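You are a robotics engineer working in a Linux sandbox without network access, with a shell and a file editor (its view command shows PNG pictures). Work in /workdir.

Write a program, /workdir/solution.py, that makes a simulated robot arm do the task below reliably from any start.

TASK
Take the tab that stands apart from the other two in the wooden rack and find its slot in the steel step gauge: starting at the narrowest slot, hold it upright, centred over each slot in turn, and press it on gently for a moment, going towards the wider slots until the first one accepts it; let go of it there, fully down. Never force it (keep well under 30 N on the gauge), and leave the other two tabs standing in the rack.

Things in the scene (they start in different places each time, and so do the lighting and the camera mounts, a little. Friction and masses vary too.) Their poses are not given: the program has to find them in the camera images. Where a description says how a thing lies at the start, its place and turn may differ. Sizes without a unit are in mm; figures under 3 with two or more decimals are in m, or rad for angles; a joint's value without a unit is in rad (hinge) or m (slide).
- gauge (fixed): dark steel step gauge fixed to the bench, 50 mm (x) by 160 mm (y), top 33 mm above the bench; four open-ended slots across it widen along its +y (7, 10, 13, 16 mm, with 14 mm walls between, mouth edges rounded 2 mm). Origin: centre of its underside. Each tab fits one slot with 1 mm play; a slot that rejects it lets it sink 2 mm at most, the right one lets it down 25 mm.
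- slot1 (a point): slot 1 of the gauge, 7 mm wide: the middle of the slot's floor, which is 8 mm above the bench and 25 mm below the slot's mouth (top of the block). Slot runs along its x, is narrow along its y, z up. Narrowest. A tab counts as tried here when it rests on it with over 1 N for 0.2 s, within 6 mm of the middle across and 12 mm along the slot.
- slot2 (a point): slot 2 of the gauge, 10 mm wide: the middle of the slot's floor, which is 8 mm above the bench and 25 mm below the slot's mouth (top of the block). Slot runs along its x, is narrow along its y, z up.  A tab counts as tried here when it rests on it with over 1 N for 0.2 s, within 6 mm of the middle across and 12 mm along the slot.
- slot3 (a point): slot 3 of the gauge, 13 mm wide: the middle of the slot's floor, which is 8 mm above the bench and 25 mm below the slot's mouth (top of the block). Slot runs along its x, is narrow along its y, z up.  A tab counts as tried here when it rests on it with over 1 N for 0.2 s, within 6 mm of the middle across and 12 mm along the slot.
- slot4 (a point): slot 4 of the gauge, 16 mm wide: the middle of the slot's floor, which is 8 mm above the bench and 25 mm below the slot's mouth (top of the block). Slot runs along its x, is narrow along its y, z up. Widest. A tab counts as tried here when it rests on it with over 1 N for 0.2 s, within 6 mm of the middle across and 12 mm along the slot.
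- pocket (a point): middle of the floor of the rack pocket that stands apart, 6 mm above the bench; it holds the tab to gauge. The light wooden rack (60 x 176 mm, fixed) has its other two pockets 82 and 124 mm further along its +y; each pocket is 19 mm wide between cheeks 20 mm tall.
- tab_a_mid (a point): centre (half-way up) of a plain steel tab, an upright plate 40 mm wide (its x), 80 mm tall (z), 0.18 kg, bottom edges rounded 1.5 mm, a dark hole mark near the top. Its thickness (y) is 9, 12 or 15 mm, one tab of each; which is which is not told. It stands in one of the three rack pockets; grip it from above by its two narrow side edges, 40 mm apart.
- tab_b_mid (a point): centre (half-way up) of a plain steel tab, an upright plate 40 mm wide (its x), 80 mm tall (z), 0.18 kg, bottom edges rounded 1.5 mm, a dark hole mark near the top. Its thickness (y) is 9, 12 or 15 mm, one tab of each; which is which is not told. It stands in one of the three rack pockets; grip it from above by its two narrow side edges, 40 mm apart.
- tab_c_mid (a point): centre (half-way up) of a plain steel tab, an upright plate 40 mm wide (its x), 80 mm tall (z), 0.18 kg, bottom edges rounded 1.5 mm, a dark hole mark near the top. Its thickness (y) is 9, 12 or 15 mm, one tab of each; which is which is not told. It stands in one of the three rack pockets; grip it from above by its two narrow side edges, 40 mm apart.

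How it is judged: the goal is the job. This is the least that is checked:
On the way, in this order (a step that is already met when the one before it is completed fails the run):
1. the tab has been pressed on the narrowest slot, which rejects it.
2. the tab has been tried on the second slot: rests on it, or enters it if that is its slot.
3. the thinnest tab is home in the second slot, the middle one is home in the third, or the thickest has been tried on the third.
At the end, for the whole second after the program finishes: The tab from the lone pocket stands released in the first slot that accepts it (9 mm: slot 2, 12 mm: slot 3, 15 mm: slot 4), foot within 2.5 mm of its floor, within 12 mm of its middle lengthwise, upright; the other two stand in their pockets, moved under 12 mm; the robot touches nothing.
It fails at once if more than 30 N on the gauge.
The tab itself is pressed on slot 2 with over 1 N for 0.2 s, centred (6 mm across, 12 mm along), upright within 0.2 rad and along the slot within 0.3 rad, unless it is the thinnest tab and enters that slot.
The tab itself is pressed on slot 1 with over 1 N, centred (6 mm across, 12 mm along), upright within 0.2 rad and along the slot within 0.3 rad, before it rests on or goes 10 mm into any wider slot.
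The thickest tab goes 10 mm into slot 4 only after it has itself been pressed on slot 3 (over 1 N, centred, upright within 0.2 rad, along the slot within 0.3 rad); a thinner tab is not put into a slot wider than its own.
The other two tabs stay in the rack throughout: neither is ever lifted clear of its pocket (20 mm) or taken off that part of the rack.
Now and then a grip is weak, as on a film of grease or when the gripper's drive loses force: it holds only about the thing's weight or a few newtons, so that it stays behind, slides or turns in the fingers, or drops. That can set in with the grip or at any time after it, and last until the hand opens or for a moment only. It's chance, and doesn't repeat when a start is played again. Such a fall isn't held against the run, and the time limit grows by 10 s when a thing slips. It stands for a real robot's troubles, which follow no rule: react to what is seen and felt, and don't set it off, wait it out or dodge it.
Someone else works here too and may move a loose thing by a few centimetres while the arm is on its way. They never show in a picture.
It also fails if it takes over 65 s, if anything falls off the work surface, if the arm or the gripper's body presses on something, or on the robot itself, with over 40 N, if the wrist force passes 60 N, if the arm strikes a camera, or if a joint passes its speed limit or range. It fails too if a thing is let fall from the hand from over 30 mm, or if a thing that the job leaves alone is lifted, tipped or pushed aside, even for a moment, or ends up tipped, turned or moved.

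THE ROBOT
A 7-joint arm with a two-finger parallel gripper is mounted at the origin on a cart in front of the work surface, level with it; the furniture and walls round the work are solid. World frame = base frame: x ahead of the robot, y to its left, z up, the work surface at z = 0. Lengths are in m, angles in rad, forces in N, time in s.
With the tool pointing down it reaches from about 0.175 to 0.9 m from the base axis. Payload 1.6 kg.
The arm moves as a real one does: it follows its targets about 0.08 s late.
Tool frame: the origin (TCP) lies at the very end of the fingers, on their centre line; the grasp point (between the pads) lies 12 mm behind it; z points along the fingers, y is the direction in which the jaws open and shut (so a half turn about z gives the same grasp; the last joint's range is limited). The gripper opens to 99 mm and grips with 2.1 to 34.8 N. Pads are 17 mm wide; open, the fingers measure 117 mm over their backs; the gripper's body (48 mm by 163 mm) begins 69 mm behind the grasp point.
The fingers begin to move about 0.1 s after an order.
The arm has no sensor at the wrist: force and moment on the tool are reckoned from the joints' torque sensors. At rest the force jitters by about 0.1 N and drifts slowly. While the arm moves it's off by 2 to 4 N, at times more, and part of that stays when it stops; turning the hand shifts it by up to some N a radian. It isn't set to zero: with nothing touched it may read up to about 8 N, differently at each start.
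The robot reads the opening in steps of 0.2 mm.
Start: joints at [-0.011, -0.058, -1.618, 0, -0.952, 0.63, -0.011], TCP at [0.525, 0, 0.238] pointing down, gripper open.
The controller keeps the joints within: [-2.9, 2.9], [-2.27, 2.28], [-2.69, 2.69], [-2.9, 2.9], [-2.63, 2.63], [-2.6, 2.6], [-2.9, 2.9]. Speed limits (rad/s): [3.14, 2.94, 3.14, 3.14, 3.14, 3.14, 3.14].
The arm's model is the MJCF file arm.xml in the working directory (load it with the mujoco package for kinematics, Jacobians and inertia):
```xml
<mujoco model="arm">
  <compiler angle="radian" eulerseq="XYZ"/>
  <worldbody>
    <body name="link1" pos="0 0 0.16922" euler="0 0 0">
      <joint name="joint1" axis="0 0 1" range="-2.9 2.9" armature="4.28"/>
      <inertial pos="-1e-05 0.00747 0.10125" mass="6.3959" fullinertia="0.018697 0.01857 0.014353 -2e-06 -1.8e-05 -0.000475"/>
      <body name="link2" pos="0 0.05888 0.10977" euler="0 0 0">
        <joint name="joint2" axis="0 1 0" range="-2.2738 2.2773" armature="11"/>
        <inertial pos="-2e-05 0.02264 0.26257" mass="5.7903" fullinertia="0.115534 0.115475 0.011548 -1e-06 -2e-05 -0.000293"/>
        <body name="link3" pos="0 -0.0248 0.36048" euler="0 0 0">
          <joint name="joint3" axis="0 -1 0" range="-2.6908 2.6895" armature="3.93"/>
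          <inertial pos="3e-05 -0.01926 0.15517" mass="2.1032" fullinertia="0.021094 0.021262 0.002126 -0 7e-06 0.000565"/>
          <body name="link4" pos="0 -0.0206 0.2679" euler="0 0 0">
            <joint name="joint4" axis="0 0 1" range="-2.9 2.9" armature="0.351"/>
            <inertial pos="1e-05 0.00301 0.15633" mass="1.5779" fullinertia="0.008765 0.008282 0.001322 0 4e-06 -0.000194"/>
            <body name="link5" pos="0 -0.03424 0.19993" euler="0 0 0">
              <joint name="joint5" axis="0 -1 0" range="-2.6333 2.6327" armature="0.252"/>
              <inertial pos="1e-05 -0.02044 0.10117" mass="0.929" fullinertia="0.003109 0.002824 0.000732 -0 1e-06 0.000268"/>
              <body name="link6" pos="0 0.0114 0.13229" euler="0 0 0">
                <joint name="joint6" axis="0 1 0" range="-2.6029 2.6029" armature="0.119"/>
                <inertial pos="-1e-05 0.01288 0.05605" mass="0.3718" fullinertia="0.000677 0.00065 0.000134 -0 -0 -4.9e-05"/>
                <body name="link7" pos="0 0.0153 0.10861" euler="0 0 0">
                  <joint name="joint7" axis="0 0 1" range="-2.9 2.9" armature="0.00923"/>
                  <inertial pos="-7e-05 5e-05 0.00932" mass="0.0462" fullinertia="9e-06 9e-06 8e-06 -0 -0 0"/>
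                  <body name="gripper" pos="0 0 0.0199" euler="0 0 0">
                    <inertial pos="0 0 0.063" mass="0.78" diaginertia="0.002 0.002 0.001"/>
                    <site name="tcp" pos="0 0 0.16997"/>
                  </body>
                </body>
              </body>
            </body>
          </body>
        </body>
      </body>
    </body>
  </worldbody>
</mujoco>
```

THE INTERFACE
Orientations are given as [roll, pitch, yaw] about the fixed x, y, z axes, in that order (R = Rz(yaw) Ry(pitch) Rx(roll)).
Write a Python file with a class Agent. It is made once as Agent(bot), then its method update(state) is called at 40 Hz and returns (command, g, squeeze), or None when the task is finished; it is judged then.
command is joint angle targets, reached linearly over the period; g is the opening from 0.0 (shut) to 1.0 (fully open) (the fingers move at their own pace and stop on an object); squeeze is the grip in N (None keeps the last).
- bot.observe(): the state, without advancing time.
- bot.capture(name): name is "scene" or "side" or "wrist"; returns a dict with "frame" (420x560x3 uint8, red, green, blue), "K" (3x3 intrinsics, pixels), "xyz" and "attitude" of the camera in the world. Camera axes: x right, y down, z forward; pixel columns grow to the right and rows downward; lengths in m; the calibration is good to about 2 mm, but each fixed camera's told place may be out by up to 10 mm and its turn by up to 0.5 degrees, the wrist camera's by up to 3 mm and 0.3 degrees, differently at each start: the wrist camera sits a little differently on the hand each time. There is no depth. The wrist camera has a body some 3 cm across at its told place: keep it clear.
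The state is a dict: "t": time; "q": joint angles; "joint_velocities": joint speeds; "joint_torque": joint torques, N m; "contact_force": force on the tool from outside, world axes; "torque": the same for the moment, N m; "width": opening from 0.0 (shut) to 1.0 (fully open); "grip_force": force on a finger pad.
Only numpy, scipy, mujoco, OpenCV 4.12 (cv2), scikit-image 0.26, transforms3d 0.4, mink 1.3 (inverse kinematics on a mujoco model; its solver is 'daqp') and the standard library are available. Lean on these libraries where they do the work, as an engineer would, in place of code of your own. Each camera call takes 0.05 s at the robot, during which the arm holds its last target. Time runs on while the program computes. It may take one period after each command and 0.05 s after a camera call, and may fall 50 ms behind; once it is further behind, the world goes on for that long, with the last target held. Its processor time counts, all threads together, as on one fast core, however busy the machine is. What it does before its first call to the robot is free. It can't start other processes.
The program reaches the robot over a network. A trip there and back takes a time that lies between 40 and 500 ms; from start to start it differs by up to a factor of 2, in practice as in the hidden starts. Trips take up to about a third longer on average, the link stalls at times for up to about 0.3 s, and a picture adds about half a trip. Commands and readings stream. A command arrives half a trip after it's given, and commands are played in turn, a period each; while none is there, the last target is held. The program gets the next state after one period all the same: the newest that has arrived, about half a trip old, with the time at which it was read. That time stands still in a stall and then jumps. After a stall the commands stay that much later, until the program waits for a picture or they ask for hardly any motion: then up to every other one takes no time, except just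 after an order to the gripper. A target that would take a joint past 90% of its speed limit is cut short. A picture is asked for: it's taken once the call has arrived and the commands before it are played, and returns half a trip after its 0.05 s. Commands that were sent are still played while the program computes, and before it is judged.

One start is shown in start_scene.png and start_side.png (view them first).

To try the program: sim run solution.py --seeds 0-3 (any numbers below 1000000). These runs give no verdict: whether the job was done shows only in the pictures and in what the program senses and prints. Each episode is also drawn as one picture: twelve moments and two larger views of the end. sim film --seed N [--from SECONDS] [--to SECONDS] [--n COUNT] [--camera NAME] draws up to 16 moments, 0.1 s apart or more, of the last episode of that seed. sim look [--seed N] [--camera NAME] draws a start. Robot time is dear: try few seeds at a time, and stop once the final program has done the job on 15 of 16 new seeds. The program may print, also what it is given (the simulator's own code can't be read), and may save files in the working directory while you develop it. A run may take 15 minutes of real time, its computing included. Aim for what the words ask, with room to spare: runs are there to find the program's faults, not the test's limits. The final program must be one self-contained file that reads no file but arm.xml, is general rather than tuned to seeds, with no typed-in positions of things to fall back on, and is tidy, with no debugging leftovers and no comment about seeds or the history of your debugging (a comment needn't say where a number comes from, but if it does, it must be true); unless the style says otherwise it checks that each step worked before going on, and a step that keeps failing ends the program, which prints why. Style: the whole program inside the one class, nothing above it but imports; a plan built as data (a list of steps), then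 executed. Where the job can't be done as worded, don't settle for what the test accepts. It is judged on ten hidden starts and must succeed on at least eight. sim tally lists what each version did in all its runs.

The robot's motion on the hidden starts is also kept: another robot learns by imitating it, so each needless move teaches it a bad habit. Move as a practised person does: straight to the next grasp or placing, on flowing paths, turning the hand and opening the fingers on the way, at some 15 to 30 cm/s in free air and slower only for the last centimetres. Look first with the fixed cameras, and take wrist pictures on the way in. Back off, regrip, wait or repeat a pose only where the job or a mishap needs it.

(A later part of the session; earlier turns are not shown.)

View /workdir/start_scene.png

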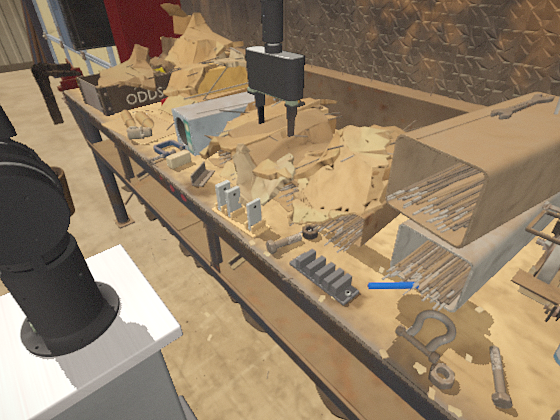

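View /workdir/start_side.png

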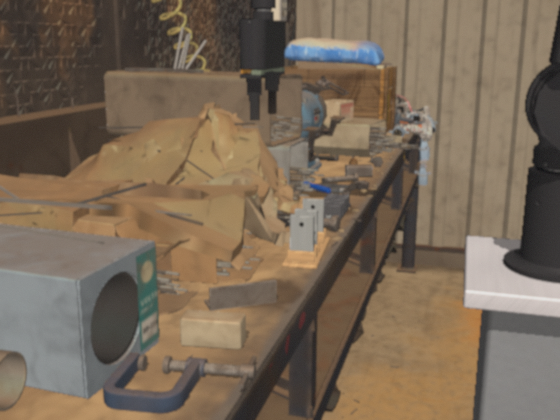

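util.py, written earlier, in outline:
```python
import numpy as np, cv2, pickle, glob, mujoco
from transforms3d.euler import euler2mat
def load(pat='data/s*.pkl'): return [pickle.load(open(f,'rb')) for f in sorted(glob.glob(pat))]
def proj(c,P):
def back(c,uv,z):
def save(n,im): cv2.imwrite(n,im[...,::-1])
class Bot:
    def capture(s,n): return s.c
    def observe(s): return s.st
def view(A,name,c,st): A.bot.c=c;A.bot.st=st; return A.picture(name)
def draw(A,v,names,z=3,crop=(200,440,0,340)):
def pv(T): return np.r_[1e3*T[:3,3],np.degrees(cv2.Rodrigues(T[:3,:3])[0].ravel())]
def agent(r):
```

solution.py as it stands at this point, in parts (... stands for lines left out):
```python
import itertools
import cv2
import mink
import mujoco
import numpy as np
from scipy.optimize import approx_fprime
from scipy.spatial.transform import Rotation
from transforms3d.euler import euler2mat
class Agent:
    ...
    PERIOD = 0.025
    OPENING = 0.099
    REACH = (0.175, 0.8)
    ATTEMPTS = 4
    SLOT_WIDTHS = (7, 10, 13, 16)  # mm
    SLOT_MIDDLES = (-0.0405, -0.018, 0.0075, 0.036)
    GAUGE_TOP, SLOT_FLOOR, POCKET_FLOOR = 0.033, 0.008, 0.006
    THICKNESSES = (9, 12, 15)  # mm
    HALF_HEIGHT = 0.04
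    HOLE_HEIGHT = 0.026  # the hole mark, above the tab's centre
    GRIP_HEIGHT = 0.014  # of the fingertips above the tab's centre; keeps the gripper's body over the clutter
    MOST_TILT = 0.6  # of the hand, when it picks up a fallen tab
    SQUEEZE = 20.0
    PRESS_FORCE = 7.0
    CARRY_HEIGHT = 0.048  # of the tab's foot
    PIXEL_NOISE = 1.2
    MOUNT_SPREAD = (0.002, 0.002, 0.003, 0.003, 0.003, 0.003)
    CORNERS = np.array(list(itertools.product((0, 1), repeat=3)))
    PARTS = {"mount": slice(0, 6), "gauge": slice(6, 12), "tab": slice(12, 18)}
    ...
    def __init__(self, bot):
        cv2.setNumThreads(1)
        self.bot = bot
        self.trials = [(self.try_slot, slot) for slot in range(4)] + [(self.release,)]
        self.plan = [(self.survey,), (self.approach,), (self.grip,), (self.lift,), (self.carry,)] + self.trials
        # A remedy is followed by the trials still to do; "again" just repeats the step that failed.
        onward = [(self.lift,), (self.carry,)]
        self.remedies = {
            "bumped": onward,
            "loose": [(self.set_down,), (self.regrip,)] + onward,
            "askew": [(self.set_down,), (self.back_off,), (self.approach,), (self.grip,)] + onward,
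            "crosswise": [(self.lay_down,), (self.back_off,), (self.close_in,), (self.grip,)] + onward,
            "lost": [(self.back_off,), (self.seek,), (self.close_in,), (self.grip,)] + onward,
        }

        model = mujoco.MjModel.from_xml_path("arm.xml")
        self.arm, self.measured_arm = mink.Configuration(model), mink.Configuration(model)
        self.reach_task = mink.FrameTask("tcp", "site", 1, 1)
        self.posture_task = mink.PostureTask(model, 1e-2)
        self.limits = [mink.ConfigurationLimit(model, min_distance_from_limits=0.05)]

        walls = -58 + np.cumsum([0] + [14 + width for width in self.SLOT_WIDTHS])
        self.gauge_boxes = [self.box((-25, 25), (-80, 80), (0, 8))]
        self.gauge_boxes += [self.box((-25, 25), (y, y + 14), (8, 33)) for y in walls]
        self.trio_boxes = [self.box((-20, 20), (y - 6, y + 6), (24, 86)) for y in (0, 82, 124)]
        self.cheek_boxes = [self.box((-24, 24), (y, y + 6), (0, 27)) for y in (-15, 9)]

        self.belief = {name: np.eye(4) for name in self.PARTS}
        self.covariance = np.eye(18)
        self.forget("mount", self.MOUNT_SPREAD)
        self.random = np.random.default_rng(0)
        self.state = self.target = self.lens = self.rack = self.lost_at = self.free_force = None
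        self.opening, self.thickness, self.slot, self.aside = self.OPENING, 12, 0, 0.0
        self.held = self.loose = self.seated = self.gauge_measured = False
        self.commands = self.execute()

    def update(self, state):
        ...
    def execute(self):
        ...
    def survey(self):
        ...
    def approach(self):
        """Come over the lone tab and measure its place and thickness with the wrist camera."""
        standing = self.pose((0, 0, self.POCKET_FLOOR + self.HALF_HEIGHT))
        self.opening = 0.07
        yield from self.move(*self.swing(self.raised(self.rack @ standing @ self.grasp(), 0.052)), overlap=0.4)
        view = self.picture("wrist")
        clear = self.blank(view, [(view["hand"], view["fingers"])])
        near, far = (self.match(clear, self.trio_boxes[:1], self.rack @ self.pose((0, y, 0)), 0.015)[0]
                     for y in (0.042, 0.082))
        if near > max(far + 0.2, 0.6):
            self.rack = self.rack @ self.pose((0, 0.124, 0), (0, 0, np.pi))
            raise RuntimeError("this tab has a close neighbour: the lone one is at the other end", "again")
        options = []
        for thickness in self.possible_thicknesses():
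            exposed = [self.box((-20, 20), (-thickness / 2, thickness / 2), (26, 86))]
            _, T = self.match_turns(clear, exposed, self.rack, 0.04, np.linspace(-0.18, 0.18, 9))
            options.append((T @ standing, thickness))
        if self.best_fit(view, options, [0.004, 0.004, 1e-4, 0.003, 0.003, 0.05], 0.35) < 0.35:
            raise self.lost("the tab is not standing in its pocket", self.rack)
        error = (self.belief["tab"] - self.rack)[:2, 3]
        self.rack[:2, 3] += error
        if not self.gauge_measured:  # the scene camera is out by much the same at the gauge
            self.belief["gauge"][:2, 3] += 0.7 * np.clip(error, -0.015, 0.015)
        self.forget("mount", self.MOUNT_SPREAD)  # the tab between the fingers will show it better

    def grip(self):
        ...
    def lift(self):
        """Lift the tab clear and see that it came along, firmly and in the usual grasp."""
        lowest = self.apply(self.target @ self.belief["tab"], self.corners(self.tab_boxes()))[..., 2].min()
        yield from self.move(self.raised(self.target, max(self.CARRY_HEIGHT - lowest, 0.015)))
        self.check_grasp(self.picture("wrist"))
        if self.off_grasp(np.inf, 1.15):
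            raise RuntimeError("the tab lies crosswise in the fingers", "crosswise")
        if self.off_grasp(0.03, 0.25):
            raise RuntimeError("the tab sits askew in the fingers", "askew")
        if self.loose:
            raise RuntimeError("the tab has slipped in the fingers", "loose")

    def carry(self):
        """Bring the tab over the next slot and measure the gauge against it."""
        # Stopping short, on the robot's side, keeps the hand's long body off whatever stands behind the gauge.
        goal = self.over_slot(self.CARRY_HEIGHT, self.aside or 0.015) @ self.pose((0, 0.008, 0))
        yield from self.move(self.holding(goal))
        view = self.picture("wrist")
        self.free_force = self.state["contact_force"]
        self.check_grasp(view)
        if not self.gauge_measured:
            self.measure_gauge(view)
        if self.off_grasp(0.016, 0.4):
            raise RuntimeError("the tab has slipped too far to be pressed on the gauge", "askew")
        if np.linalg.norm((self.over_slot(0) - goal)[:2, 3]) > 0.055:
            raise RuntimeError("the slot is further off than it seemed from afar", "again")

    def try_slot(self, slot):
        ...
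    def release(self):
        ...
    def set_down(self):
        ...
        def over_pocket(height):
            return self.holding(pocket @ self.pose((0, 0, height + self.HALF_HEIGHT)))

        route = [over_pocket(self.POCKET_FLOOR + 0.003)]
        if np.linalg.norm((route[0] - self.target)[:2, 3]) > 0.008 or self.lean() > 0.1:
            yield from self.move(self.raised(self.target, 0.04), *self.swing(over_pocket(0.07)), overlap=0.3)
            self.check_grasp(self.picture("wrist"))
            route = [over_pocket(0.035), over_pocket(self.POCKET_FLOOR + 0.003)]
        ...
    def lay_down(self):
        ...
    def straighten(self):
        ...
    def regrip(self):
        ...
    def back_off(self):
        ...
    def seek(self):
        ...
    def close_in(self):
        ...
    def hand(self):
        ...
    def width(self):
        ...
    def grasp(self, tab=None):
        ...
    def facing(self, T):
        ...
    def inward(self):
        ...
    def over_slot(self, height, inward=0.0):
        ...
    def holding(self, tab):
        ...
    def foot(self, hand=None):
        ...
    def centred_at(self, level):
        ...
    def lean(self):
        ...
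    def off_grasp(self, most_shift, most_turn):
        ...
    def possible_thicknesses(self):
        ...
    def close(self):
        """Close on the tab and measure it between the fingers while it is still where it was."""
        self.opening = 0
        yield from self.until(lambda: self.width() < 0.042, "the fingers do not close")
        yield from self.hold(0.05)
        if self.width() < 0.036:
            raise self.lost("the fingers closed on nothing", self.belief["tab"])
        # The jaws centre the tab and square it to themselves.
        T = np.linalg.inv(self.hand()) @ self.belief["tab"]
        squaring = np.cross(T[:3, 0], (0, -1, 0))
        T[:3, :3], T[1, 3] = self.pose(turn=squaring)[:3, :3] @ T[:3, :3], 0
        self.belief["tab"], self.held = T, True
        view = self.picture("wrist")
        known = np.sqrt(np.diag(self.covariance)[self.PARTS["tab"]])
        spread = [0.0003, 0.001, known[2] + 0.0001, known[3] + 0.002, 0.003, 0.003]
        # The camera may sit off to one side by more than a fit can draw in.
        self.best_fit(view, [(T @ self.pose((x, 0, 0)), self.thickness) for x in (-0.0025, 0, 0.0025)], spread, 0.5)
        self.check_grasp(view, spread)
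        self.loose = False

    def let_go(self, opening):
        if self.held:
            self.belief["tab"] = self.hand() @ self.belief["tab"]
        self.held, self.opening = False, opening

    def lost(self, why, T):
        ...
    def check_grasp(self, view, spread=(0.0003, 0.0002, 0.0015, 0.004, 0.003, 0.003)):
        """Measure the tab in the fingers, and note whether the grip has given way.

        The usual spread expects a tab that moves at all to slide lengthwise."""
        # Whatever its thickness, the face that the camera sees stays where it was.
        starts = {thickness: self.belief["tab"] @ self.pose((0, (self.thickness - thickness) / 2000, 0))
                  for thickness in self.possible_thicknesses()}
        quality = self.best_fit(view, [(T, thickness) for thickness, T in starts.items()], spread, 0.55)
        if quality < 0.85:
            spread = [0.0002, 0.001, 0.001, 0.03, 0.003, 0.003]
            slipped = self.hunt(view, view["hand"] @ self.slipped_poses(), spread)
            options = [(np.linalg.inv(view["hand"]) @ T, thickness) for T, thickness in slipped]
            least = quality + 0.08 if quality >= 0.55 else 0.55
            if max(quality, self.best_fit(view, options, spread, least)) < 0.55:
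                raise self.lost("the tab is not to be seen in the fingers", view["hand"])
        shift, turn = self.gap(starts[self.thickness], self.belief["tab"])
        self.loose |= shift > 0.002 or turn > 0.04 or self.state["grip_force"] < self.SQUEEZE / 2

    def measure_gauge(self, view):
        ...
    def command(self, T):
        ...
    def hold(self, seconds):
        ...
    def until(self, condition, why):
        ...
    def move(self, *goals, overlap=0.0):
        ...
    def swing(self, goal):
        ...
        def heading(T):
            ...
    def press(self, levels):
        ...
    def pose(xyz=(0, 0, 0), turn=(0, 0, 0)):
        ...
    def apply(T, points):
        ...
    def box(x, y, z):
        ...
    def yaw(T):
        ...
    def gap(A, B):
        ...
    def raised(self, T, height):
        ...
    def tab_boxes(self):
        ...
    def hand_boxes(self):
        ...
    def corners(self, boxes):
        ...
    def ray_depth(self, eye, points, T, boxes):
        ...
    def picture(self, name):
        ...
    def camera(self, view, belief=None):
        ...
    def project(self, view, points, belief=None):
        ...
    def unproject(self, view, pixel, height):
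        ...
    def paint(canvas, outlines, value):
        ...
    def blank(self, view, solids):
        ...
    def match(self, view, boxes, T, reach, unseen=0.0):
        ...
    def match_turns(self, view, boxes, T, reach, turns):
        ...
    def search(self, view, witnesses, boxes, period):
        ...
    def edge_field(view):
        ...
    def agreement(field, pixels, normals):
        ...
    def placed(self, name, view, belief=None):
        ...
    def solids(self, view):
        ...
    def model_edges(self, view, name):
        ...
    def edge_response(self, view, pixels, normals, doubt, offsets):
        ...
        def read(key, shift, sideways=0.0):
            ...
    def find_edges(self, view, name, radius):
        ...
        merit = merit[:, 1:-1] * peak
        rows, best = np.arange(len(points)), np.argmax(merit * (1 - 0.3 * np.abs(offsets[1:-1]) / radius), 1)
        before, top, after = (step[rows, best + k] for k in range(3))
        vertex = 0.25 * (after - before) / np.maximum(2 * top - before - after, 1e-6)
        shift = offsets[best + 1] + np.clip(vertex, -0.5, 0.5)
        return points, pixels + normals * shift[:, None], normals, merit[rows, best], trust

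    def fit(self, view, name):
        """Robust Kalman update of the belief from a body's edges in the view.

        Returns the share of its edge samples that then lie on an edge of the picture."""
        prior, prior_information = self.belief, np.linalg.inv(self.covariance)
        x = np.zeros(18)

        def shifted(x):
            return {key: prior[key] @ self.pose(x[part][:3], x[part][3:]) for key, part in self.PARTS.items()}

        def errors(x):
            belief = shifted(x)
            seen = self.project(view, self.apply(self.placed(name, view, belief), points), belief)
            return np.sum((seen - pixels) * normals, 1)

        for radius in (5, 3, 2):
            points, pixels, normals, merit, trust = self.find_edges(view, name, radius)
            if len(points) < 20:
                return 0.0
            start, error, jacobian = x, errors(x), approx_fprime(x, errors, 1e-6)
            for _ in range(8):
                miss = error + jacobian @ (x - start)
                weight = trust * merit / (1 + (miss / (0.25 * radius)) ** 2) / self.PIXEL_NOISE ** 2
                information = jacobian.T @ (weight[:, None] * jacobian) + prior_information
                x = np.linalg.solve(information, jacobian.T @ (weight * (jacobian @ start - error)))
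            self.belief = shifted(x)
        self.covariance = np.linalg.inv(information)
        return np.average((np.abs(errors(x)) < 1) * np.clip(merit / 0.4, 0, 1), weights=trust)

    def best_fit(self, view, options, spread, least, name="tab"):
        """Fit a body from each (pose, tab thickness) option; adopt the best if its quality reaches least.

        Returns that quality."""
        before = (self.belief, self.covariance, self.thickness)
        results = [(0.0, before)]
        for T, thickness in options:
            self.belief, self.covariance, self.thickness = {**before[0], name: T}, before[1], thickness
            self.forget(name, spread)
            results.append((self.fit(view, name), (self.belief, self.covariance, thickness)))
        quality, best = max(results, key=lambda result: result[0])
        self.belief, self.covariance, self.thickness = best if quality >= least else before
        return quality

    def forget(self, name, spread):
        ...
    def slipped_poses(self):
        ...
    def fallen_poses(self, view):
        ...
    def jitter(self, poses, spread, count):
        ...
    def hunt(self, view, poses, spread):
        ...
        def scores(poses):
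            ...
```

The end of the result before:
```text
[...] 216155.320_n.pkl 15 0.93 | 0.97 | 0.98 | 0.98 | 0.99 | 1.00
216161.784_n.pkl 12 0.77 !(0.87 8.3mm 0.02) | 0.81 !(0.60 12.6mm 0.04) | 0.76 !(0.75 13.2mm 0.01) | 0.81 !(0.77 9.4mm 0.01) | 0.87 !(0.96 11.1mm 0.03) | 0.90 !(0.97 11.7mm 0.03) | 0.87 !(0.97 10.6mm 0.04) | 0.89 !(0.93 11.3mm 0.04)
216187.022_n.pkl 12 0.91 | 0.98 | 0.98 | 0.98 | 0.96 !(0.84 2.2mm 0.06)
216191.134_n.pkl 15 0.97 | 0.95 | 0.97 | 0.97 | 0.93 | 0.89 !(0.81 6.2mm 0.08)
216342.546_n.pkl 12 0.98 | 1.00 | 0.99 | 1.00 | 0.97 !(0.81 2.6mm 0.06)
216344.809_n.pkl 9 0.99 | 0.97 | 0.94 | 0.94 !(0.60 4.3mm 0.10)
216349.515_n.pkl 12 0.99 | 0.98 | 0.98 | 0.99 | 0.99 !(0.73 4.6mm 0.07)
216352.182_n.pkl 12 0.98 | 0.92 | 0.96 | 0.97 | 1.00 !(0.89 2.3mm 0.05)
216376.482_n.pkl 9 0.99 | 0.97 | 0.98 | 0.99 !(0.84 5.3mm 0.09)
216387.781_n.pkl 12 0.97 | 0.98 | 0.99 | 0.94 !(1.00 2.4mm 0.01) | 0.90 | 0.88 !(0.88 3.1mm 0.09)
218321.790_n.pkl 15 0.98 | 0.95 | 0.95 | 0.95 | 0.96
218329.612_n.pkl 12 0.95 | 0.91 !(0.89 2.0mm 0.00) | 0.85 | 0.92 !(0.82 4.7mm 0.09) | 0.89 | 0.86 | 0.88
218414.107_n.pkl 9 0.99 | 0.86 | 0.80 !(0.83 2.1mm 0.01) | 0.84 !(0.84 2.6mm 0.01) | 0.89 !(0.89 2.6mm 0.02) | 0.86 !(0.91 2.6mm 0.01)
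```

```bash
cd /workdir && cat > w2.py <<'E'
from util import *
for f in sorted(glob.glob('data/r*_n.pkl'))[-6:]:
    rec,log=pickle.load(open(f,'rb'))
    g=np.array([(s['t'],s['grip_force'],s['width']*99) for s,_,_ in log])
    ts=sorted({r['t'] for r in rec if r['held']})
    m=(g[:,0]>ts[0]-.01)&(g[:,0]<ts[-1])
    print(f[-16:],'min',g[m,1].min().round(1),'at',g[m,0][g[m,1].argmin()].round(1),'pics',np.round(ts,1),[round(float(np.interp(t,g[:,0],g[:,1])),1) for t in ts])
    print('   ',g[m,1][:40:3].round(0))
E
python w2.py
cat > w3.py <<'E'
from util import *
rec,log=pickle.load(open('data/r1799219682.967_n.pkl','rb'))
ims=[]
for i in (2,4,6,9):
    r=rec[i];A=agent(r);ims.append(draw(A,f32(r['view']),['tab'],4,(270,410,210,330)))
save('w.png',np.vstack([np.hstack(ims[:2]),np.hstack(ims[2:])]))
E
python w3.py
```

View /workdir/w.png

```text
218762.305_n.pkl min 20.0 at 16.5 pics [ 4.   4.9  6.7  8.   8.7  9.7 10.2 11.6 13.3 16.7] [20.0, 20.0, 20.0, 20.0, 20.0, 20.0, 20.0, 20.0, 20.0, 20.0]
    [20. 20. 20. 20. 20. 20. 20. 20. 20. 20. 20. 20. 20. 20.]
218865.453_n.pkl min 20.0 at 5.8 pics [ 4.2  5.1  7.   8.9 10.6 14. ] [20.0, 20.0, 20.0, 20.0, 20.0, 20.0]
    [20. 20. 20. 20. 20. 20. 20. 20. 20. 20. 20. 20. 20. 20.]
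218896.281_n.pkl min 20.0 at 12.8 pics [ 3.9  4.9  7.1  9.1 13. ] [20.0, 20.0, 20.0, 20.0, 20.0]
    [20. 20. 20. 20. 20. 20. 20. 20. 20. 20. 20. 20. 20. 20.]
219675.116_n.pkl min 20.0 at 4.0 pics [ 3.8  4.6  6.2  8.  11.7] [20.0, 20.0, 20.0, 20.0, 20.0]
    [20. 20. 20. 20. 20. 20. 20. 20. 20. 20. 20. 20. 20. 20.]
219680.877_n.pkl min 20.0 at 11.7 pics [ 3.7  4.5  6.1  7.8  9.6 11.4 15.1] [20.0, 20.0, 20.0, 20.0, 20.0, 20.0, 20.0]
    [20. 20. 20. 20. 20. 20. 20. 20. 20. 20. 20. 20. 20. 20.]
219682.967_n.pkl min 19.9 at 13.4 pics [ 4.   5.   6.9  8.7 10.7 14.3] [20.0, 20.0, 20.0, 20.0, 19.9, 20.0]
    [20. 20. 20. 20. 20. 20. 20. 20. 20. 20. 20. 20. 20. 20.]
```

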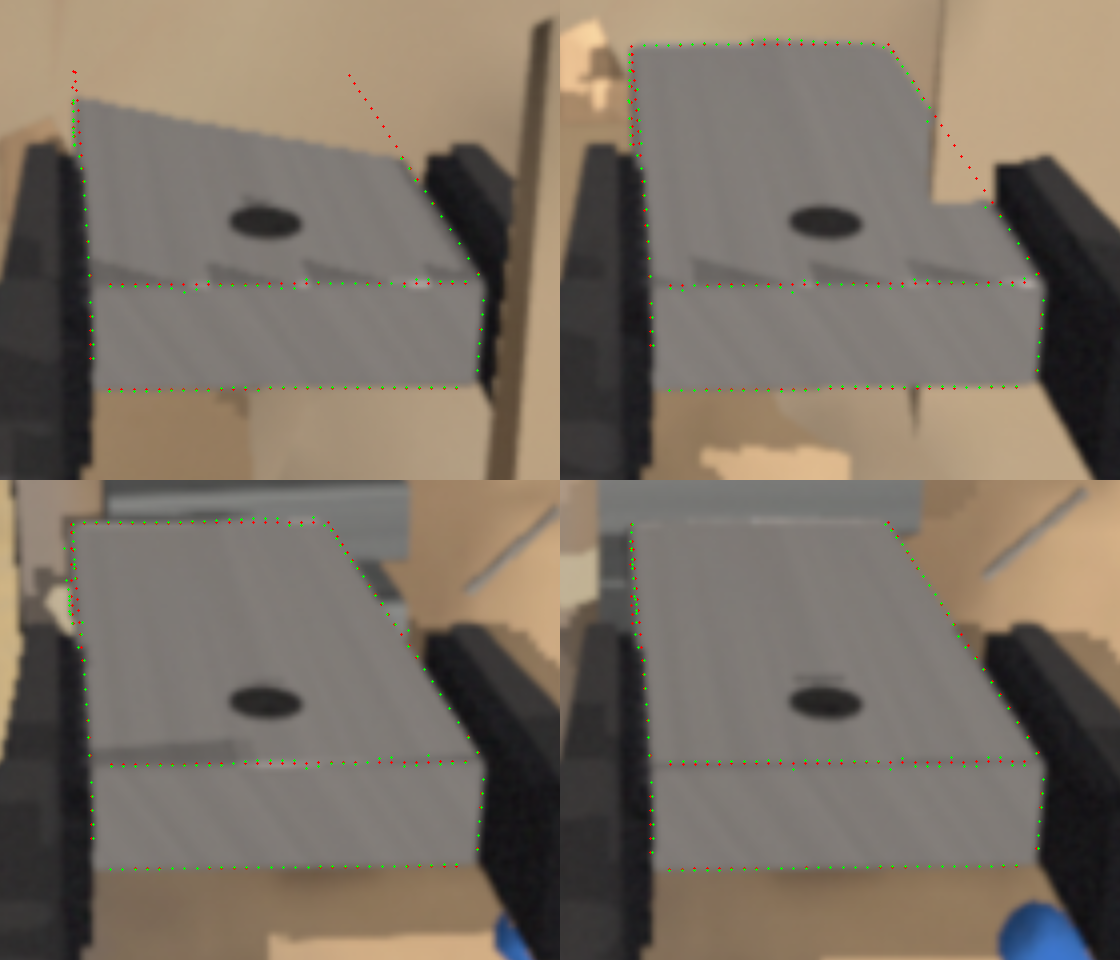

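```bash
cd /workdir && cat > w4.py <<'E'
from util import *
import solution,sys,time
from multiprocessing import Pool
def run(f):
    rec,log=pickle.load(open(f,'rb'))
    views={}
    for r in rec:
        if r['view'] is not None and r['held'] and r['name']=='tab': views.setdefault(r['t'],r)
    rs=list(views.values())[:4]; out=[]
    for s in range(16):
        g=np.random.default_rng(s)
        A=agent(rs[0]);A.random=g;b,A.covariance,A.thickness=rs[0]['pre'];A.belief=dict(b)
        A.state={'grip_force':20,'width':.404,'t':0}
        v=f32(rs[0]['view'])
        A.belief['mount']=b['mount']@A.pose(g.normal(size=3)*.0005)
        A.belief['tab']=v['hand']@b['tab']@A.pose((0,g.normal()*.0005,0)); A.held=False
        A.hand=lambda:v['hand']; A.picture=lambda n:v; A.until=lambda *a:iter(()); A.hold=A.until
        fl=''
        try:
            list(A.close())
            for k,r in enumerate(rs[1:]):
                A.loose=False;A.check_grasp(f32(r['view']))
                if k==1:A.gauge_measured=True
                fl+='L' if A.loose else '.'
        except RuntimeError as e: fl+='X'
        out.append(f"{fl}{A.thickness}/{pv(A.grasp()@A.belief['tab'])[2]:.1f}")
    return f[-16:]+' '+' '.join(out)
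fs=sorted(glob.glob('data/r*_n.pkl'))
with Pool(4) as p: print('\n'.join(p.map(run,fs)))
E
time OMP_NUM_THREADS=1 python w4.py
```

```text
218754.562_n.pkl ...9/-4.0 ...9/-0.4 L..9/4.2 L..9/3.5 ...9/-1.4 ...9/-0.4 ...9/-0.3 ...9/-0.2 ...9/-0.2 ...9/-0.8 ...9/-1.7 ...9/-1.3 ...9/-0.5 L..9/2.6 ...9/0.2 ...9/-1.0
218756.354_n.pkl ...9/-0.6 ...9/-0.6 ...9/-0.6 ...9/-0.6 ...9/-0.6 ...9/-0.6 ...9/-0.6 ...9/-0.6 ...9/-0.6 ...9/-0.6 ...9/-0.6 ...9/-0.6 ...9/-0.6 ...9/-0.6 ...9/-0.5 ...9/-0.6
218759.429_n.pkl ...15/-0.2 ...15/-0.1 ...15/-0.1 ...15/-0.1 ...15/-0.2 ...15/-0.1 ...15/-0.1 ...15/-0.1 ...15/-0.1 ...15/-0.1 ...15/-0.1 ...15/-0.2 ...15/-0.2 ...15/-0.1 ...15/-0.1 ...15/-0.1
218762.305_n.pkl ...12/-0.2 ...12/-0.2 ...12/-0.2 ...12/-0.2 ...12/-0.3 ...12/-0.3 ...12/-0.1 ...12/-0.2 ...12/-0.2 ...12/-0.2 ...12/-0.2 ...12/-0.3 ...12/-0.3 ...12/-0.3 ...12/-0.1 ...12/-0.3
218865.453_n.pkl ...12/-0.3 ...12/-0.2 ...12/-0.2 ...12/-0.1 ...12/-0.2 ...12/-0.2 ...12/-0.2 ...12/-0.2 ...12/-0.1 ...12/-0.2 ...12/-0.2 ...12/-0.2 ...12/-0.2 ...12/-0.2 ...12/-0.1 ...12/-0.2
218896.281_n.pkl ...9/-1.6 ...9/-1.5 L..9/3.6 ...9/0.7 ...9/-1.5 ...9/-1.2 ...9/0.6 ...9/-0.7 ...9/-1.0 ...9/-0.8 ...9/-0.7 ...9/-1.7 ...9/-0.9 ...9/1.5 L..9/1.3 ...9/-1.1
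219675.116_n.pkl ...9/-0.5 ...9/-0.5 ...9/-0.5 ...9/-0.5 ...9/-0.5 ...9/-0.5 ...9/-0.5 ...9/-0.5 ...9/-0.5 ...9/-0.5 ...9/-0.5 ...9/-0.5 ...9/-0.5 ...9/-0.5 ...9/-0.4 ...9/-0.5
219680.877_n.pkl ...15/-0.3 ...15/-0.2 ...15/-0.2 ...15/-0.1 ...15/-0.3 ...15/-0.2 ...15/-0.2 ...15/-0.2 ...15/-0.2 ...15/-0.2 ...15/-0.2 ...15/-0.2 ...15/-0.3 ...15/-0.6 ...15/-0.5 ...15/-0.2
219682.967_n.pkl ...12/-0.6 ...12/-0.6 ...12/-0.6 ...12/-1.3 ...12/-0.6 ...12/-0.6 ...12/-0.6 ...12/-0.6 ...12/-0.6 ...12/-0.5 ...12/-0.5 ...12/-0.6 ...12/-0.6 ...12/0.6 ..L12/1.3 ...12/-0.5

real	0m26.346s
user	1m5.988s
sys	0m2.504s
```

```bash
cd /workdir && python - <<'E'
s=open('solution.py').read()
old=s[s.index("        # The camera may sit off to one side"):s.index("    def let_go")]
new='''        # The camera may sit further off than one fit can draw in.
        self.best_fit(view, [(T @ self.pose((x, 0, 0)), self.thickness) for x in (-0.0025, 0, 0.0025)], spread, 0.5)
        options = [(T @ self.pose((0, y, 0)), t) for T, t in self.held_options() for y in (-0.001, 0, 0.001)]
        if self.best_fit(view, options, spread, 0.55) < 0.55:  # with its foot hidden, a wider search can mislead
            self.check_grasp(view, spread)
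        self.loose = False

    def held_options(self):
        """The held tab at each possible thickness, with the face that the camera sees staying where it is."""
        return [(self.belief["tab"] @ self.pose((0, (self.thickness - thickness) / 2000, 0)), thickness)
                for thickness in self.possible_thicknesses()]

'''
s=s.replace(old,new)
old=s[s.index("        # Whatever its thickness, the face"):s.index("        if quality < 0.85:\n            spread")]
s=s.replace(old,'''        starts = self.held_options()
        quality = self.best_fit(view, starts, spread, 0.55)
''')
s=s.replace('''self.gap(starts[self.thickness], self.belief["tab"])''','''self.gap(next(T for T, thickness in starts if thickness == self.thickness), self.belief["tab"])''')
open('solution.py','w').write(s)
E
awk 'length>120' solution.py; OMP_NUM_THREADS=1 python w4.py
```

```text
218754.562_n.pkl ...9/-0.8 ...9/-0.7 L..9/3.7 L..9/3.4 ...9/-0.7 ...9/-0.7 ...9/0.2 ...9/-0.2 ...9/-1.3 ...9/-0.9 ...9/-0.9 ...9/-1.8 ...9/-0.8 ...9/0.9 ...9/0.2 ...9/-0.9
218756.354_n.pkl ...9/-0.6 ...9/-0.6 ...9/-0.5 ...9/-0.6 ...9/-0.6 ...9/-0.6 ...9/-0.6 ...9/-0.6 ...9/-0.6 ...9/-0.6 ...9/-0.6 ...9/-0.6 ...9/-0.6 ...9/-0.6 ...9/-0.5 ...9/-0.6
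218759.429_n.pkl ...15/-0.2 ...15/-0.1 ...15/-0.1 ...15/-0.1 ...15/-0.2 ...15/-0.1 ...15/-0.1 ...15/-0.1 ...15/-0.0 ...15/-0.1 ...15/-0.1 ...15/-0.2 ...15/-0.2 ...15/-0.1 ...15/-0.1 ...15/-0.1
218762.305_n.pkl ...12/-0.2 ...12/-0.2 ...12/-0.2 ...12/-0.2 ...12/-0.3 ...12/-0.3 ...12/-0.2 ...12/-0.2 ...12/-0.2 ...12/-0.2 ...12/-0.3 ...12/-0.3 ...12/1.1 ...12/-0.3 ...12/-0.1 ...12/-0.3
218865.453_n.pkl ...12/-0.3 ...12/-0.2 ...12/-0.2 ...12/-0.2 ...12/-0.2 ...12/-0.2 ...12/-0.2 ...12/-0.2 ...12/-0.2 ...12/-0.2 ...12/-0.2 ...12/-0.2 ...12/-0.2 ...12/-0.2 ...12/-0.1 ...12/-0.2
218896.281_n.pkl ...9/-1.0 ...9/-0.7 L..9/4.3 ...9/-0.1 ...9/-0.6 ...9/-0.7 ...9/0.6 ...9/-0.7 ...9/-0.4 ...9/-1.0 ...9/-1.1 ...9/-0.0 ...9/-0.7 L..9/3.2 L..9/1.5 ...9/-0.8
219675.116_n.pkl ...9/-0.5 ...9/-0.5 ...9/-0.5 ...9/-0.5 ...9/-0.5 ...9/-0.5 ...9/-0.5 ...9/-0.5 ...9/-0.5 ...9/-0.5 ...9/-0.5 ...9/-0.5 ...9/-0.5 ...9/-0.5 ...9/-0.4 ...9/-0.5
219680.877_n.pkl ...15/-0.3 ...15/-0.2 ...15/-0.2 ...15/-1.3 ...15/-0.3 ...15/-0.2 ...15/-0.2 ...15/-0.2 ...15/-0.2 ...15/-0.2 ...15/-0.2 ...15/-0.3 ...15/-0.3 ...15/-0.5 ...15/-0.5 ...15/-0.2
219682.967_n.pkl ...12/-0.6 ...12/-0.6 ...12/-0.6 ...12/-0.1 ...12/-0.6 ...12/-0.6 ...12/-0.6 ...12/-0.6 ...12/-0.6 ...12/-0.5 ...12/-0.5 ...12/-0.6 ...12/-0.6 ...12/-0.1 ..L12/2.0 ...12/-0.5
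```

```bash
cd /workdir && cat > w5.py <<'E'
from util import *
import solution,sys
bf=solution.Agent.best_fit; ft=solution.Agent.fit
def fit(s,v,n):
    q=ft(s,v,n); s.qs.append(round(float(q),2)); return q
def best(s,v,o,sp,l,name='tab'):
    s.qs=[];q=bf(s,v,o,sp,l,name);print('  ',s.qs,'' if q>=l else 'NO',pv(s.grasp()@s.belief['tab']),pv(s.belief['mount']));ims.append(draw(s,v,['tab'],3,(270,410,210,330)));return q
solution.Agent.best_fit=best;solution.Agent.fit=fit
rows=[]
for f,s in(('data/r1799218896.281_n.pkl',2),('data/r1799219682.967_n.pkl',14)):
    ims=[];print(f)
    rec,log=pickle.load(open(f,'rb'));views={}
    for r in rec:
        if r['view'] is not None and r['held'] and r['name']=='tab': views.setdefault(r['t'],r)
    rs=list(views.values())[:4]
    g=np.random.default_rng(s)
    A=agent(rs[0]);A.random=g;b,A.covariance,A.thickness=rs[0]['pre'];A.belief=dict(b)
    A.state={'grip_force':20,'width':.404,'t':0}
    v=f32(rs[0]['view'])
    A.belief['mount']=b['mount']@A.pose(g.normal(size=3)*.0005)
    A.belief['tab']=v['hand']@b['tab']@A.pose((0,g.normal()*.0005,0)); A.held=False
    A.hand=lambda:v['hand']; A.picture=lambda n:v; A.until=lambda *a:iter(()); A.hold=A.until
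    list(A.close())
    for k,r in enumerate(rs[1:]):
        print(k);A.check_grasp(f32(r['view']))
    rows.append(np.hstack(ims[1:4]))
save('w.png',np.vstack(rows))
E
python w5.py
```

View /workdir/w.png

```text
data/r1799218896.281_n.pkl
   [0.81, 0.65, 0.81]  [-2.47 -1.48 -0.38  0.05 -0.03  0.  ] [ -1.49  -0.3  -10.16  -0.06  -0.03   0.01]
   [0.8, 0.81, 0.81, 0.49, 0.49, 0.48, 0.49, 0.47, 0.48]  [-2.48 -1.53 -0.41  0.1  -0.05  0.01] [ -1.61  -0.6  -11.41  -0.07  -0.02   0.01]
0
   [0.75, 0.62, 0.61]  [-2.36 -1.47  0.46  0.4  -0.04  0.02] [ -1.46  -0.06 -10.01  -0.27  -0.06   0.02]
   [0.99, 0.85, 0.99, 0.88, 0.76]  [-2.24  0.5   4.36  0.36  0.24  0.02] [ -1.65  -0.13 -10.16  -0.28  -0.     0.04]
1
   [0.87, 0.74, 0.73]  [-2.19  0.51  4.51  0.41  0.27  0.03] [ -1.74  -0.19 -10.16  -0.3    0.02   0.05]
2
   [0.92, 0.74, 0.75]  [-2.18  0.49  4.29  0.44  0.31  0.02] [ -1.9   -0.3  -10.32  -0.32   0.06   0.05]
data/r1799219682.967_n.pkl
   [0.64, 0.64, 0.67]  [ 2.49 -1.58 -0.4   0.01  0.04  0.05] [ 0.78  0.22 -6.08 -0.02  0.05  0.09]
   [0.54, 0.57, 0.49, 0.68, 0.7, 0.69, 0.41, 0.43, 0.52]  [ 2.48 -1.59 -0.4   0.02  0.08  0.1 ] [ 0.75  0.14 -6.36 -0.02  0.07  0.14]
0
   [0.54, 0.71, 0.51]  [ 2.41 -1.58 -0.29  0.17  0.16  0.14] [ 0.7   0.26 -5.39 -0.13  0.12  0.19]
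   [0.77, 0.75, 0.72, 0.73, 0.76] NO [ 2.41 -1.58 -0.29  0.17  0.16  0.14] [ 0.7   0.26 -5.39 -0.13  0.12  0.19]
1
   [0.64, 0.81, 0.6]  [ 2.39 -1.55 -0.47  0.32  0.2   0.16] [ 0.65  0.16 -5.25 -0.19  0.15  0.21]
   [0.83, 0.84, 0.84, 0.86, 0.84] NO [ 2.39 -1.55 -0.47  0.32  0.2   0.16] [ 0.65  0.16 -5.25 -0.19  0.15  0.21]
2
   [0.73, 0.73, 0.63]  [ 2.4  -1.57 -0.4   0.33  0.22  0.18] [ 0.64  0.09 -5.31 -0.19  0.15  0.23]
   [0.75, 0.7, 0.84, 0.81, 0.84]  [ 2.22 -0.57  2.02 -0.61  0.21  0.06] [ 0.62  0.08 -5.34 -0.19  0.16  0.25]
```

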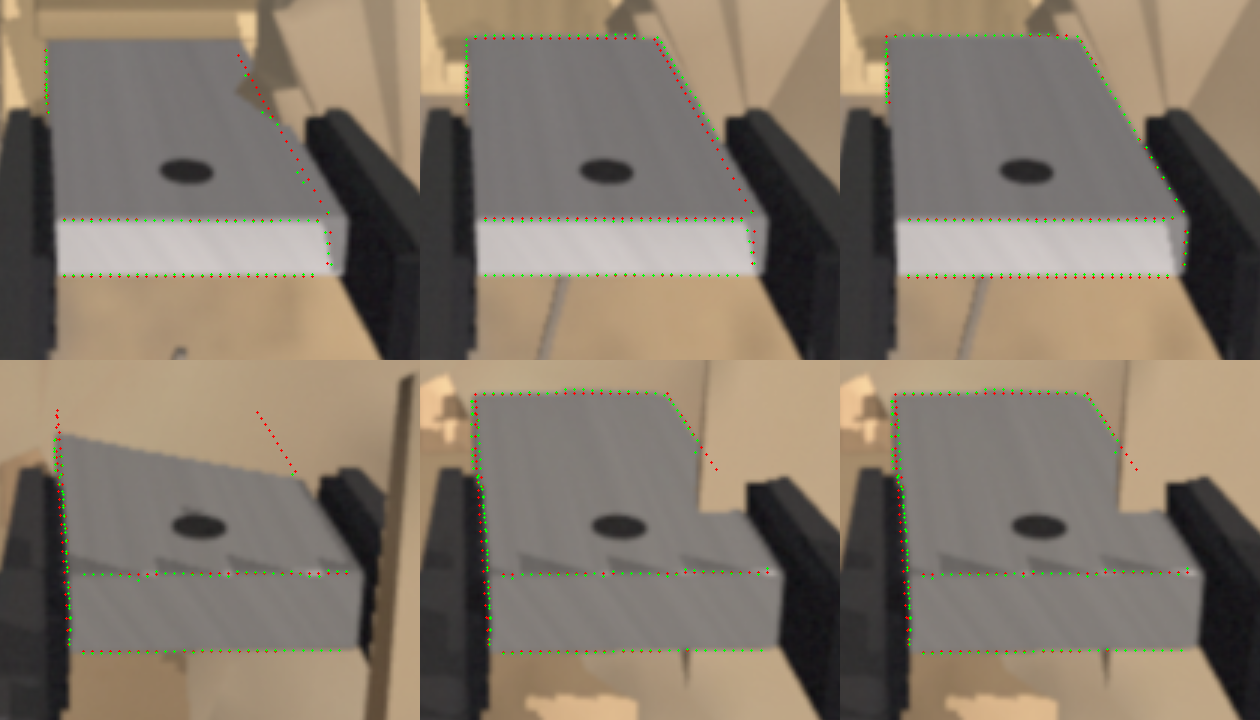

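```bash
cd /workdir && cp solution.py sol_v3.txt && python - <<'E'
s=open('solution.py').read()
old=s[s.index('        view = self.picture("wrist")\n        known = np.sqrt'):s.index("    def held_options")]
new='''        self.gripped = (self.picture("wrist"), self.belief, self.covariance)
        self.calibrate(self.gripped[0])

    def calibrate(self, view):
        """Fit the tab as it was gripped, and with it the camera's mount, which may be off by more than a fit draws in."""
        _, self.belief, self.covariance = self.gripped
        known = np.sqrt(np.diag(self.covariance))
        spread = [0.0003, 0.001, known[14] + 0.0001, known[15] + 0.002, 0.003, 0.003]
        guesses = known[:3] * list(itertools.product((-1.2, 0, 1.2), [0], (-0.8, 0.8)))
        self.best_fit(view, [(self.belief["tab"], self.thickness)], spread, 0.5, mount_guesses=guesses)
        if self.best_fit(view, self.held_options(), spread, 0.55) < 0.55:
            self.check_grasp(view, spread)
        self.loose = False

    def unmoved(self, view):
        """Whether the tab's hole mark shows just where it did when the tab was gripped."""
        mark = self.apply(self.placed("tab", view), np.array([0, self.thickness / 2000, self.HOLE_HEIGHT]))
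        patches = [cv2.getRectSubPix(v["image"], (25, 17), self.project(view, mark)) for v in (view, self.gripped[0])]
        return cv2.matchTemplate(*patches, cv2.TM_CCOEFF_NORMED).item() > 0.92

'''
s=s.replace(old,new)
s=s.replace('''0.015)))
        self.check_grasp(self.picture("wrist"))
''','''0.015)))
        view = self.picture("wrist")
        if self.unmoved(view):  # this picture shows more of the tab than the one at the grip
            self.calibrate(view)
        self.check_grasp(view)
''')
s=s.replace("self.lost_at = self.free_force = None","self.lost_at = self.free_force = self.gripped = None")
s=s.replace('''    def fit(self, view, name):
        """Robust Kalman update of the belief from a body's edges in the view.
''','''    def fit(self, view, name, mount_guess):
        """Robust Kalman update of the belief from a body's edges in the view, started with the camera shifted.
''')
s=s.replace("        x = np.zeros(18)\n","        x = np.r_[mount_guess, np.zeros(15)]\n")
s=s.replace('''        for radius in (5, 3, 2):
''','''        self.belief = shifted(x)
        for radius in (5, 3, 2):
''')
s=s.replace('''spread, least, name="tab"):''','''spread, least, name="tab", mount_guesses=((0, 0, 0),)):''')
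s=s.replace('''        for T, thickness in options:
            self.belief,''','''        for (T, thickness), guess in itertools.product(options, mount_guesses):
            self.belief,''').replace("self.fit(view, name), (","self.fit(view, name, guess), (")
open('solution.py','w').write(s)
w=open('wrap.txt').read()
w=w.replace("def fit(s,v,n):\n        q=super().fit(v,n)","def fit(s,v,n,g):\n        q=super().fit(v,n,g)").replace("name='tab'):","name='tab',**k):").replace("spread,least,name)","spread,least,name,**k)")
open('wrap.txt','w').write(w)
w=open('w4.py').read()
w=w.replace("A.loose=False;A.check_grasp(f32(r['view']))","A.loose=False;w=f32(r['view'])\n                if k==0:\n                    if A.unmoved(w): A.calibrate(w)\n                    else: fl+='m'\n                A.check_grasp(w)")
open('w4.py','w').write(w)
E
awk 'length>120' solution.py; OMP_NUM_THREADS=1 python w4.py
cat > w6.py <<'E'
from util import *
for f in sorted(glob.glob('data/r*.pkl')+glob.glob('old/*.pkl'),key=lambda f:f[-16:]):
    try: rec,log=pickle.load(open(f,'rb'))
    except: continue
    views={}
    for r in rec:
        if r.get('view') is not None and r['held'] and r['name']=='tab': views[r['t']]=r
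    rs=list(views.values());o=[]
    for r in rs[1:]:
        A=agent(r);v=f32(r['view'])
        m=A.apply(A.placed('tab',v),np.array([0,A.thickness/2000,.026]))
        p=[cv2.getRectSubPix(x['image'],(25,17),A.project(v,m)) for x in (v,f32(rs[0]['view']))]
        o.append('%.2f(%.1f)'%(cv2.matchTemplate(*p,cv2.TM_CCOEFF_NORMED).item(),1e3*(r['belief']['tab']-rs[0]['belief']['tab'])[2,3]))
    print(f[-20:],*o)
E
python w6.py
```

```text
        """Fit the tab as it was gripped, and with it the camera's mount, which may be off by more than a fit draws in."""
218754.562_n.pkl ...9/-1.1 ...9/-1.1 ...9/-1.1 ...9/-0.7 ...9/-1.0 ...9/-0.8 L..9/-2.9 ...9/-0.7 ...9/-1.0 ...9/-0.9 ...9/-0.9 ...9/-0.7 ...9/-0.6 ...9/-1.5 ...9/-0.5 ...9/-1.2
218756.354_n.pkl ...9/-0.7 ...9/-0.6 ...9/-0.6 ...9/-0.6 ...9/-0.7 ...9/-0.6 ...9/-0.6 ...9/-0.6 ...9/-0.6 ...9/-0.6 ...9/-0.6 ...9/-0.7 ...9/-0.7 ...9/-0.7 ...9/-0.6 ...9/-0.6
218759.429_n.pkl ...15/-0.4 ...15/-0.4 ...15/-0.4 ...15/-0.4 ...15/-0.4 ...15/-0.4 ...15/-0.4 ...15/-0.4 ...15/-0.4 ...15/-0.4 ...15/-0.4 ...15/-0.4 ...15/-0.4 ...15/-0.4 ...15/-0.4 ...15/-0.4
218762.305_n.pkl ...12/-0.4 ...12/-0.4 ...12/-0.4 ...12/-0.4 ...12/-0.5 ...12/-0.4 ...12/-0.4 ...12/-0.4 ...12/-0.4 ...12/-0.4 ...12/-0.4 ...12/-0.5 ...12/-0.4 ...12/-0.4 ...12/-0.4 ...12/-0.4
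218865.453_n.pkl ...12/-0.3 ...12/-0.3 ...12/-0.3 ...12/-0.3 ...12/-0.4 ...12/-0.3 ...12/-0.3 ...12/-0.3 ...12/-0.3 ...12/-0.3 ...12/-0.3 ...12/-0.4 ...12/-0.4 ...12/-0.3 ...12/-0.3 ...12/-0.3
218896.281_n.pkl ...9/-0.2 ...9/-1.0 ...9/-2.0 ...9/-1.0 ...9/-1.1 ...9/-1.6 ...9/-0.6 ...9/-0.8 ...9/-0.9 ...9/-1.1 ...9/-0.5 ...9/-0.8 ...9/-0.4 ...9/-0.6 ...9/-0.5 ...9/-0.5
219675.116_n.pkl ...9/-0.3 ...9/-0.4 ...9/-0.2 ...9/-0.3 ...9/-0.3 ...9/-0.2 ...9/-0.3 ...9/-0.3 ...9/-0.3 ...9/-0.2 ...9/-0.2 ...9/-0.3 ...9/-0.3 ...9/-0.3 ...9/-0.2 ...9/-0.3
219680.877_n.pkl ...15/-1.0 ...15/-0.9 ...15/-0.9 ...15/-1.0 ...15/-1.0 ...15/-0.9 ...15/-0.8 ...15/-0.8 ...15/-0.9 ...15/-0.9 ...15/-0.9 ...15/-0.9 ...15/-0.9 ...15/-1.0 ...15/-0.9 ...15/-0.9
219682.967_n.pkl ...12/-0.7 ...12/-1.1 ...12/-0.7 ...12/-0.2 ...12/-1.0 ...12/-0.8 ...12/-1.1 ...12/-0.9 ...12/-0.7 ...12/-0.9 ...12/-0.9 ...12/-1.0 ...12/-1.1 ...12/-0.6 ...12/-0.7 ...12/-1.0
9218010.760_drop.pkl 0.01(-7.6) -0.25(-6.9) 0.23(-7.0) 0.99(0.0)
217404.558_slack.pkl 1.00(0.2) 0.99(-0.3) -0.30(-4.2) -0.29(-3.7)
9219079.478_drop.pkl 1.00(-0.2) 0.24(-9.2) 0.19(-10.0) 0.23(-10.1) 0.25(-10.6)
1799215986.929_n.pkl 1.00(0.0) 1.00(0.3) 1.00(0.4) 1.00(0.5)
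1799215987.033_n.pkl 1.00(0.0) 1.00(0.3) 1.00(0.5) 1.00(0.5)
1799215987.901_n.pkl 1.00(-0.0) 1.00(0.2) 1.00(0.3) 0.99(0.4) 1.00(0.5) 1.00(0.7) 1.00(0.7)
1799215993.611_n.pkl 1.00(-0.0) 1.00(-0.1) 1.00(-0.0) 1.00(-1.2) 1.00(-1.0) 1.00(-0.9)
1799216151.492_n.pkl 1.00(-0.0) 1.00(0.1) 0.99(0.1) 1.00(0.1)
1799216154.057_n.pkl 1.00(-0.0) 1.00(0.1) 1.00(0.0) 1.00(0.0) 1.00(0.1)
1799216155.320_n.pkl 1.00(-0.0) 1.00(-0.1) 1.00(-0.1) 0.99(-0.2) 1.00(-0.2)
1799216161.784_n.pkl 1.00(-0.0) 1.00(-0.0) 1.00(-0.0) 1.00(-0.0) 1.00(-0.0) 0.99(-0.0) 0.99(0.0)
1799216187.022_n.pkl 1.00(-0.0) 1.00(0.1) 1.00(0.1) 1.00(0.1)
1799216191.134_n.pkl 1.00(0.0) 1.00(0.1) 1.00(0.1) 1.00(0.2) 1.00(0.2)
1799216342.546_n.pkl 1.00(0.0) 1.00(0.1) 1.00(0.1) 1.00(0.1)
1799216344.809_n.pkl 1.00(0.0) 1.00(0.1) 1.00(0.1)
1799216349.515_n.pkl 1.00(0.0) 1.00(0.1) 1.00(0.1) 1.00(0.2)
1799216352.182_n.pkl 1.00(0.0) 1.00(0.1) 1.00(0.1) 1.00(0.2)
1799216376.482_n.pkl 1.00(0.0) 1.00(0.2) 1.00(0.3)
1799216387.781_n.pkl 1.00(-0.0) 1.00(0.0) 0.31(-0.4) 0.06(-0.7) -0.18(-0.9)
1799218321.790_n.pkl 1.00(0.2) 1.00(0.3) 1.00(0.4) 1.00(0.4)
1799218329.612_n.pkl 1.00(0.3) 1.00(0.5) 1.00(0.4) 1.00(0.4) 1.00(0.6) 1.00(0.7)
1799218414.107_n.pkl 1.00(0.1) 0.76(4.7) 0.77(5.2) 0.78(5.0) 0.79(4.7)
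1799218754.562_n.pkl 1.00(0.1) 1.00(0.0) 1.00(0.8) 1.00(1.1)
1799218756.354_n.pkl 1.00(0.1) 1.00(0.1) 1.00(-0.0) 1.00(0.1)
1799218759.429_n.pkl 1.00(-0.3) 1.00(-0.1) 1.00(-0.0) 1.00(0.0) 1.00(0.2) 0.61(0.4)
1799218762.305_n.pkl 1.00(-0.1) 1.00(-0.2) 1.00(-0.1) 1.00(-0.1) 1.00(-0.0) 1.00(-0.1)
1799218865.453_n.pkl 1.00(-0.0) 1.00(-0.1) 1.00(-0.1) 1.00(-0.0) 1.00(0.0)
1799218896.281_n.pkl 1.00(0.1) 1.00(0.1) 1.00(1.0) 1.00(1.2)
1799219675.116_n.pkl 0.98(0.2) 0.97(0.3) 0.96(0.6) 0.93(0.2)
1799219680.877_n.pkl 1.00(-0.2) 1.00(-0.2) 1.00(0.2) 1.00(0.3) 1.00(0.3) 0.33(3.8)
1799219682.967_n.pkl 0.99(-0.0) 1.00(0.2) 0.99(0.7) 0.99(0.8) 1.00(0.9)
216832.610_slack.pkl 1.00(0.1) 0.96(-0.4) 0.34(-0.4) 0.07(-9.1) -0.08(-9.1) -0.06(-9.3) 0.63(-0.6) 0.70(-0.3) 0.73(-0.1) 0.55(-0.7) 0.39(-1.2)
9219350.653_drop.pkl 1.00(0.1) 0.25(-16.0) 0.25(-15.9) 0.25(-16.0) 0.25(-16.1)
9219482.097_drop.pkl 1.00(-0.2) 0.24(-7.9) 0.18(-9.5) 0.41(-9.0)
9216533.233_stay.pkl -0.36(-20.3) -0.36(-20.1) -0.36(-19.8) -0.36(-19.8)
9217533.946_blip.pkl -0.23(11.3) -0.23(11.8) -0.23(11.9) -0.22(12.1)
9216654.638_drop.pkl 0.19(-10.8) 0.18(-10.8) 0.17(-10.8) 0.97(2.7) 0.97(2.7) 0.97(2.8) 0.97(2.6) 0.97(2.6) 0.97(2.6) 0.97(2.7) 0.97(2.6)
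99216570.279_few.pkl 1.00(0.2) 0.94(-0.2) 0.84(-0.5)
99217855.623_few.pkl 1.00(0.2) 0.99(0.1) 0.97(-0.1) 0.96(0.1)
99217858.843_few.pkl 1.00(0.0) 0.93(-0.7) 0.65(-1.1) 0.65(-1.1) 0.65(-1.0)
99217862.027_few.pkl 1.00(0.1) 0.97(-0.1) 0.60(-0.5) 0.59(-0.4) 0.59(-0.2) 0.59(-0.1)
99218945.313_few.pkl 1.00(-0.1) 1.00(-0.3) 0.98(-0.3) 0.96(-0.4) 0.96(-0.4)
216790.246_slack.pkl 0.21(3.5) 0.96(-0.2) 0.76(-0.5) 0.74(-0.2)
217491.682_slack.pkl 1.00(0.1) 1.00(0.3) 0.20(15.9) -0.27(15.9) -0.11(-10.0)
9217917.784_stay.pkl 1.00(-0.0) 1.00(0.2) 1.00(0.2) 1.00(0.3)
9218994.252_stay.pkl 0.99(-0.9) 0.99(-0.7) 0.99(-0.9) 0.99(-0.7) 0.99(-0.6) 0.98(-0.7)
```

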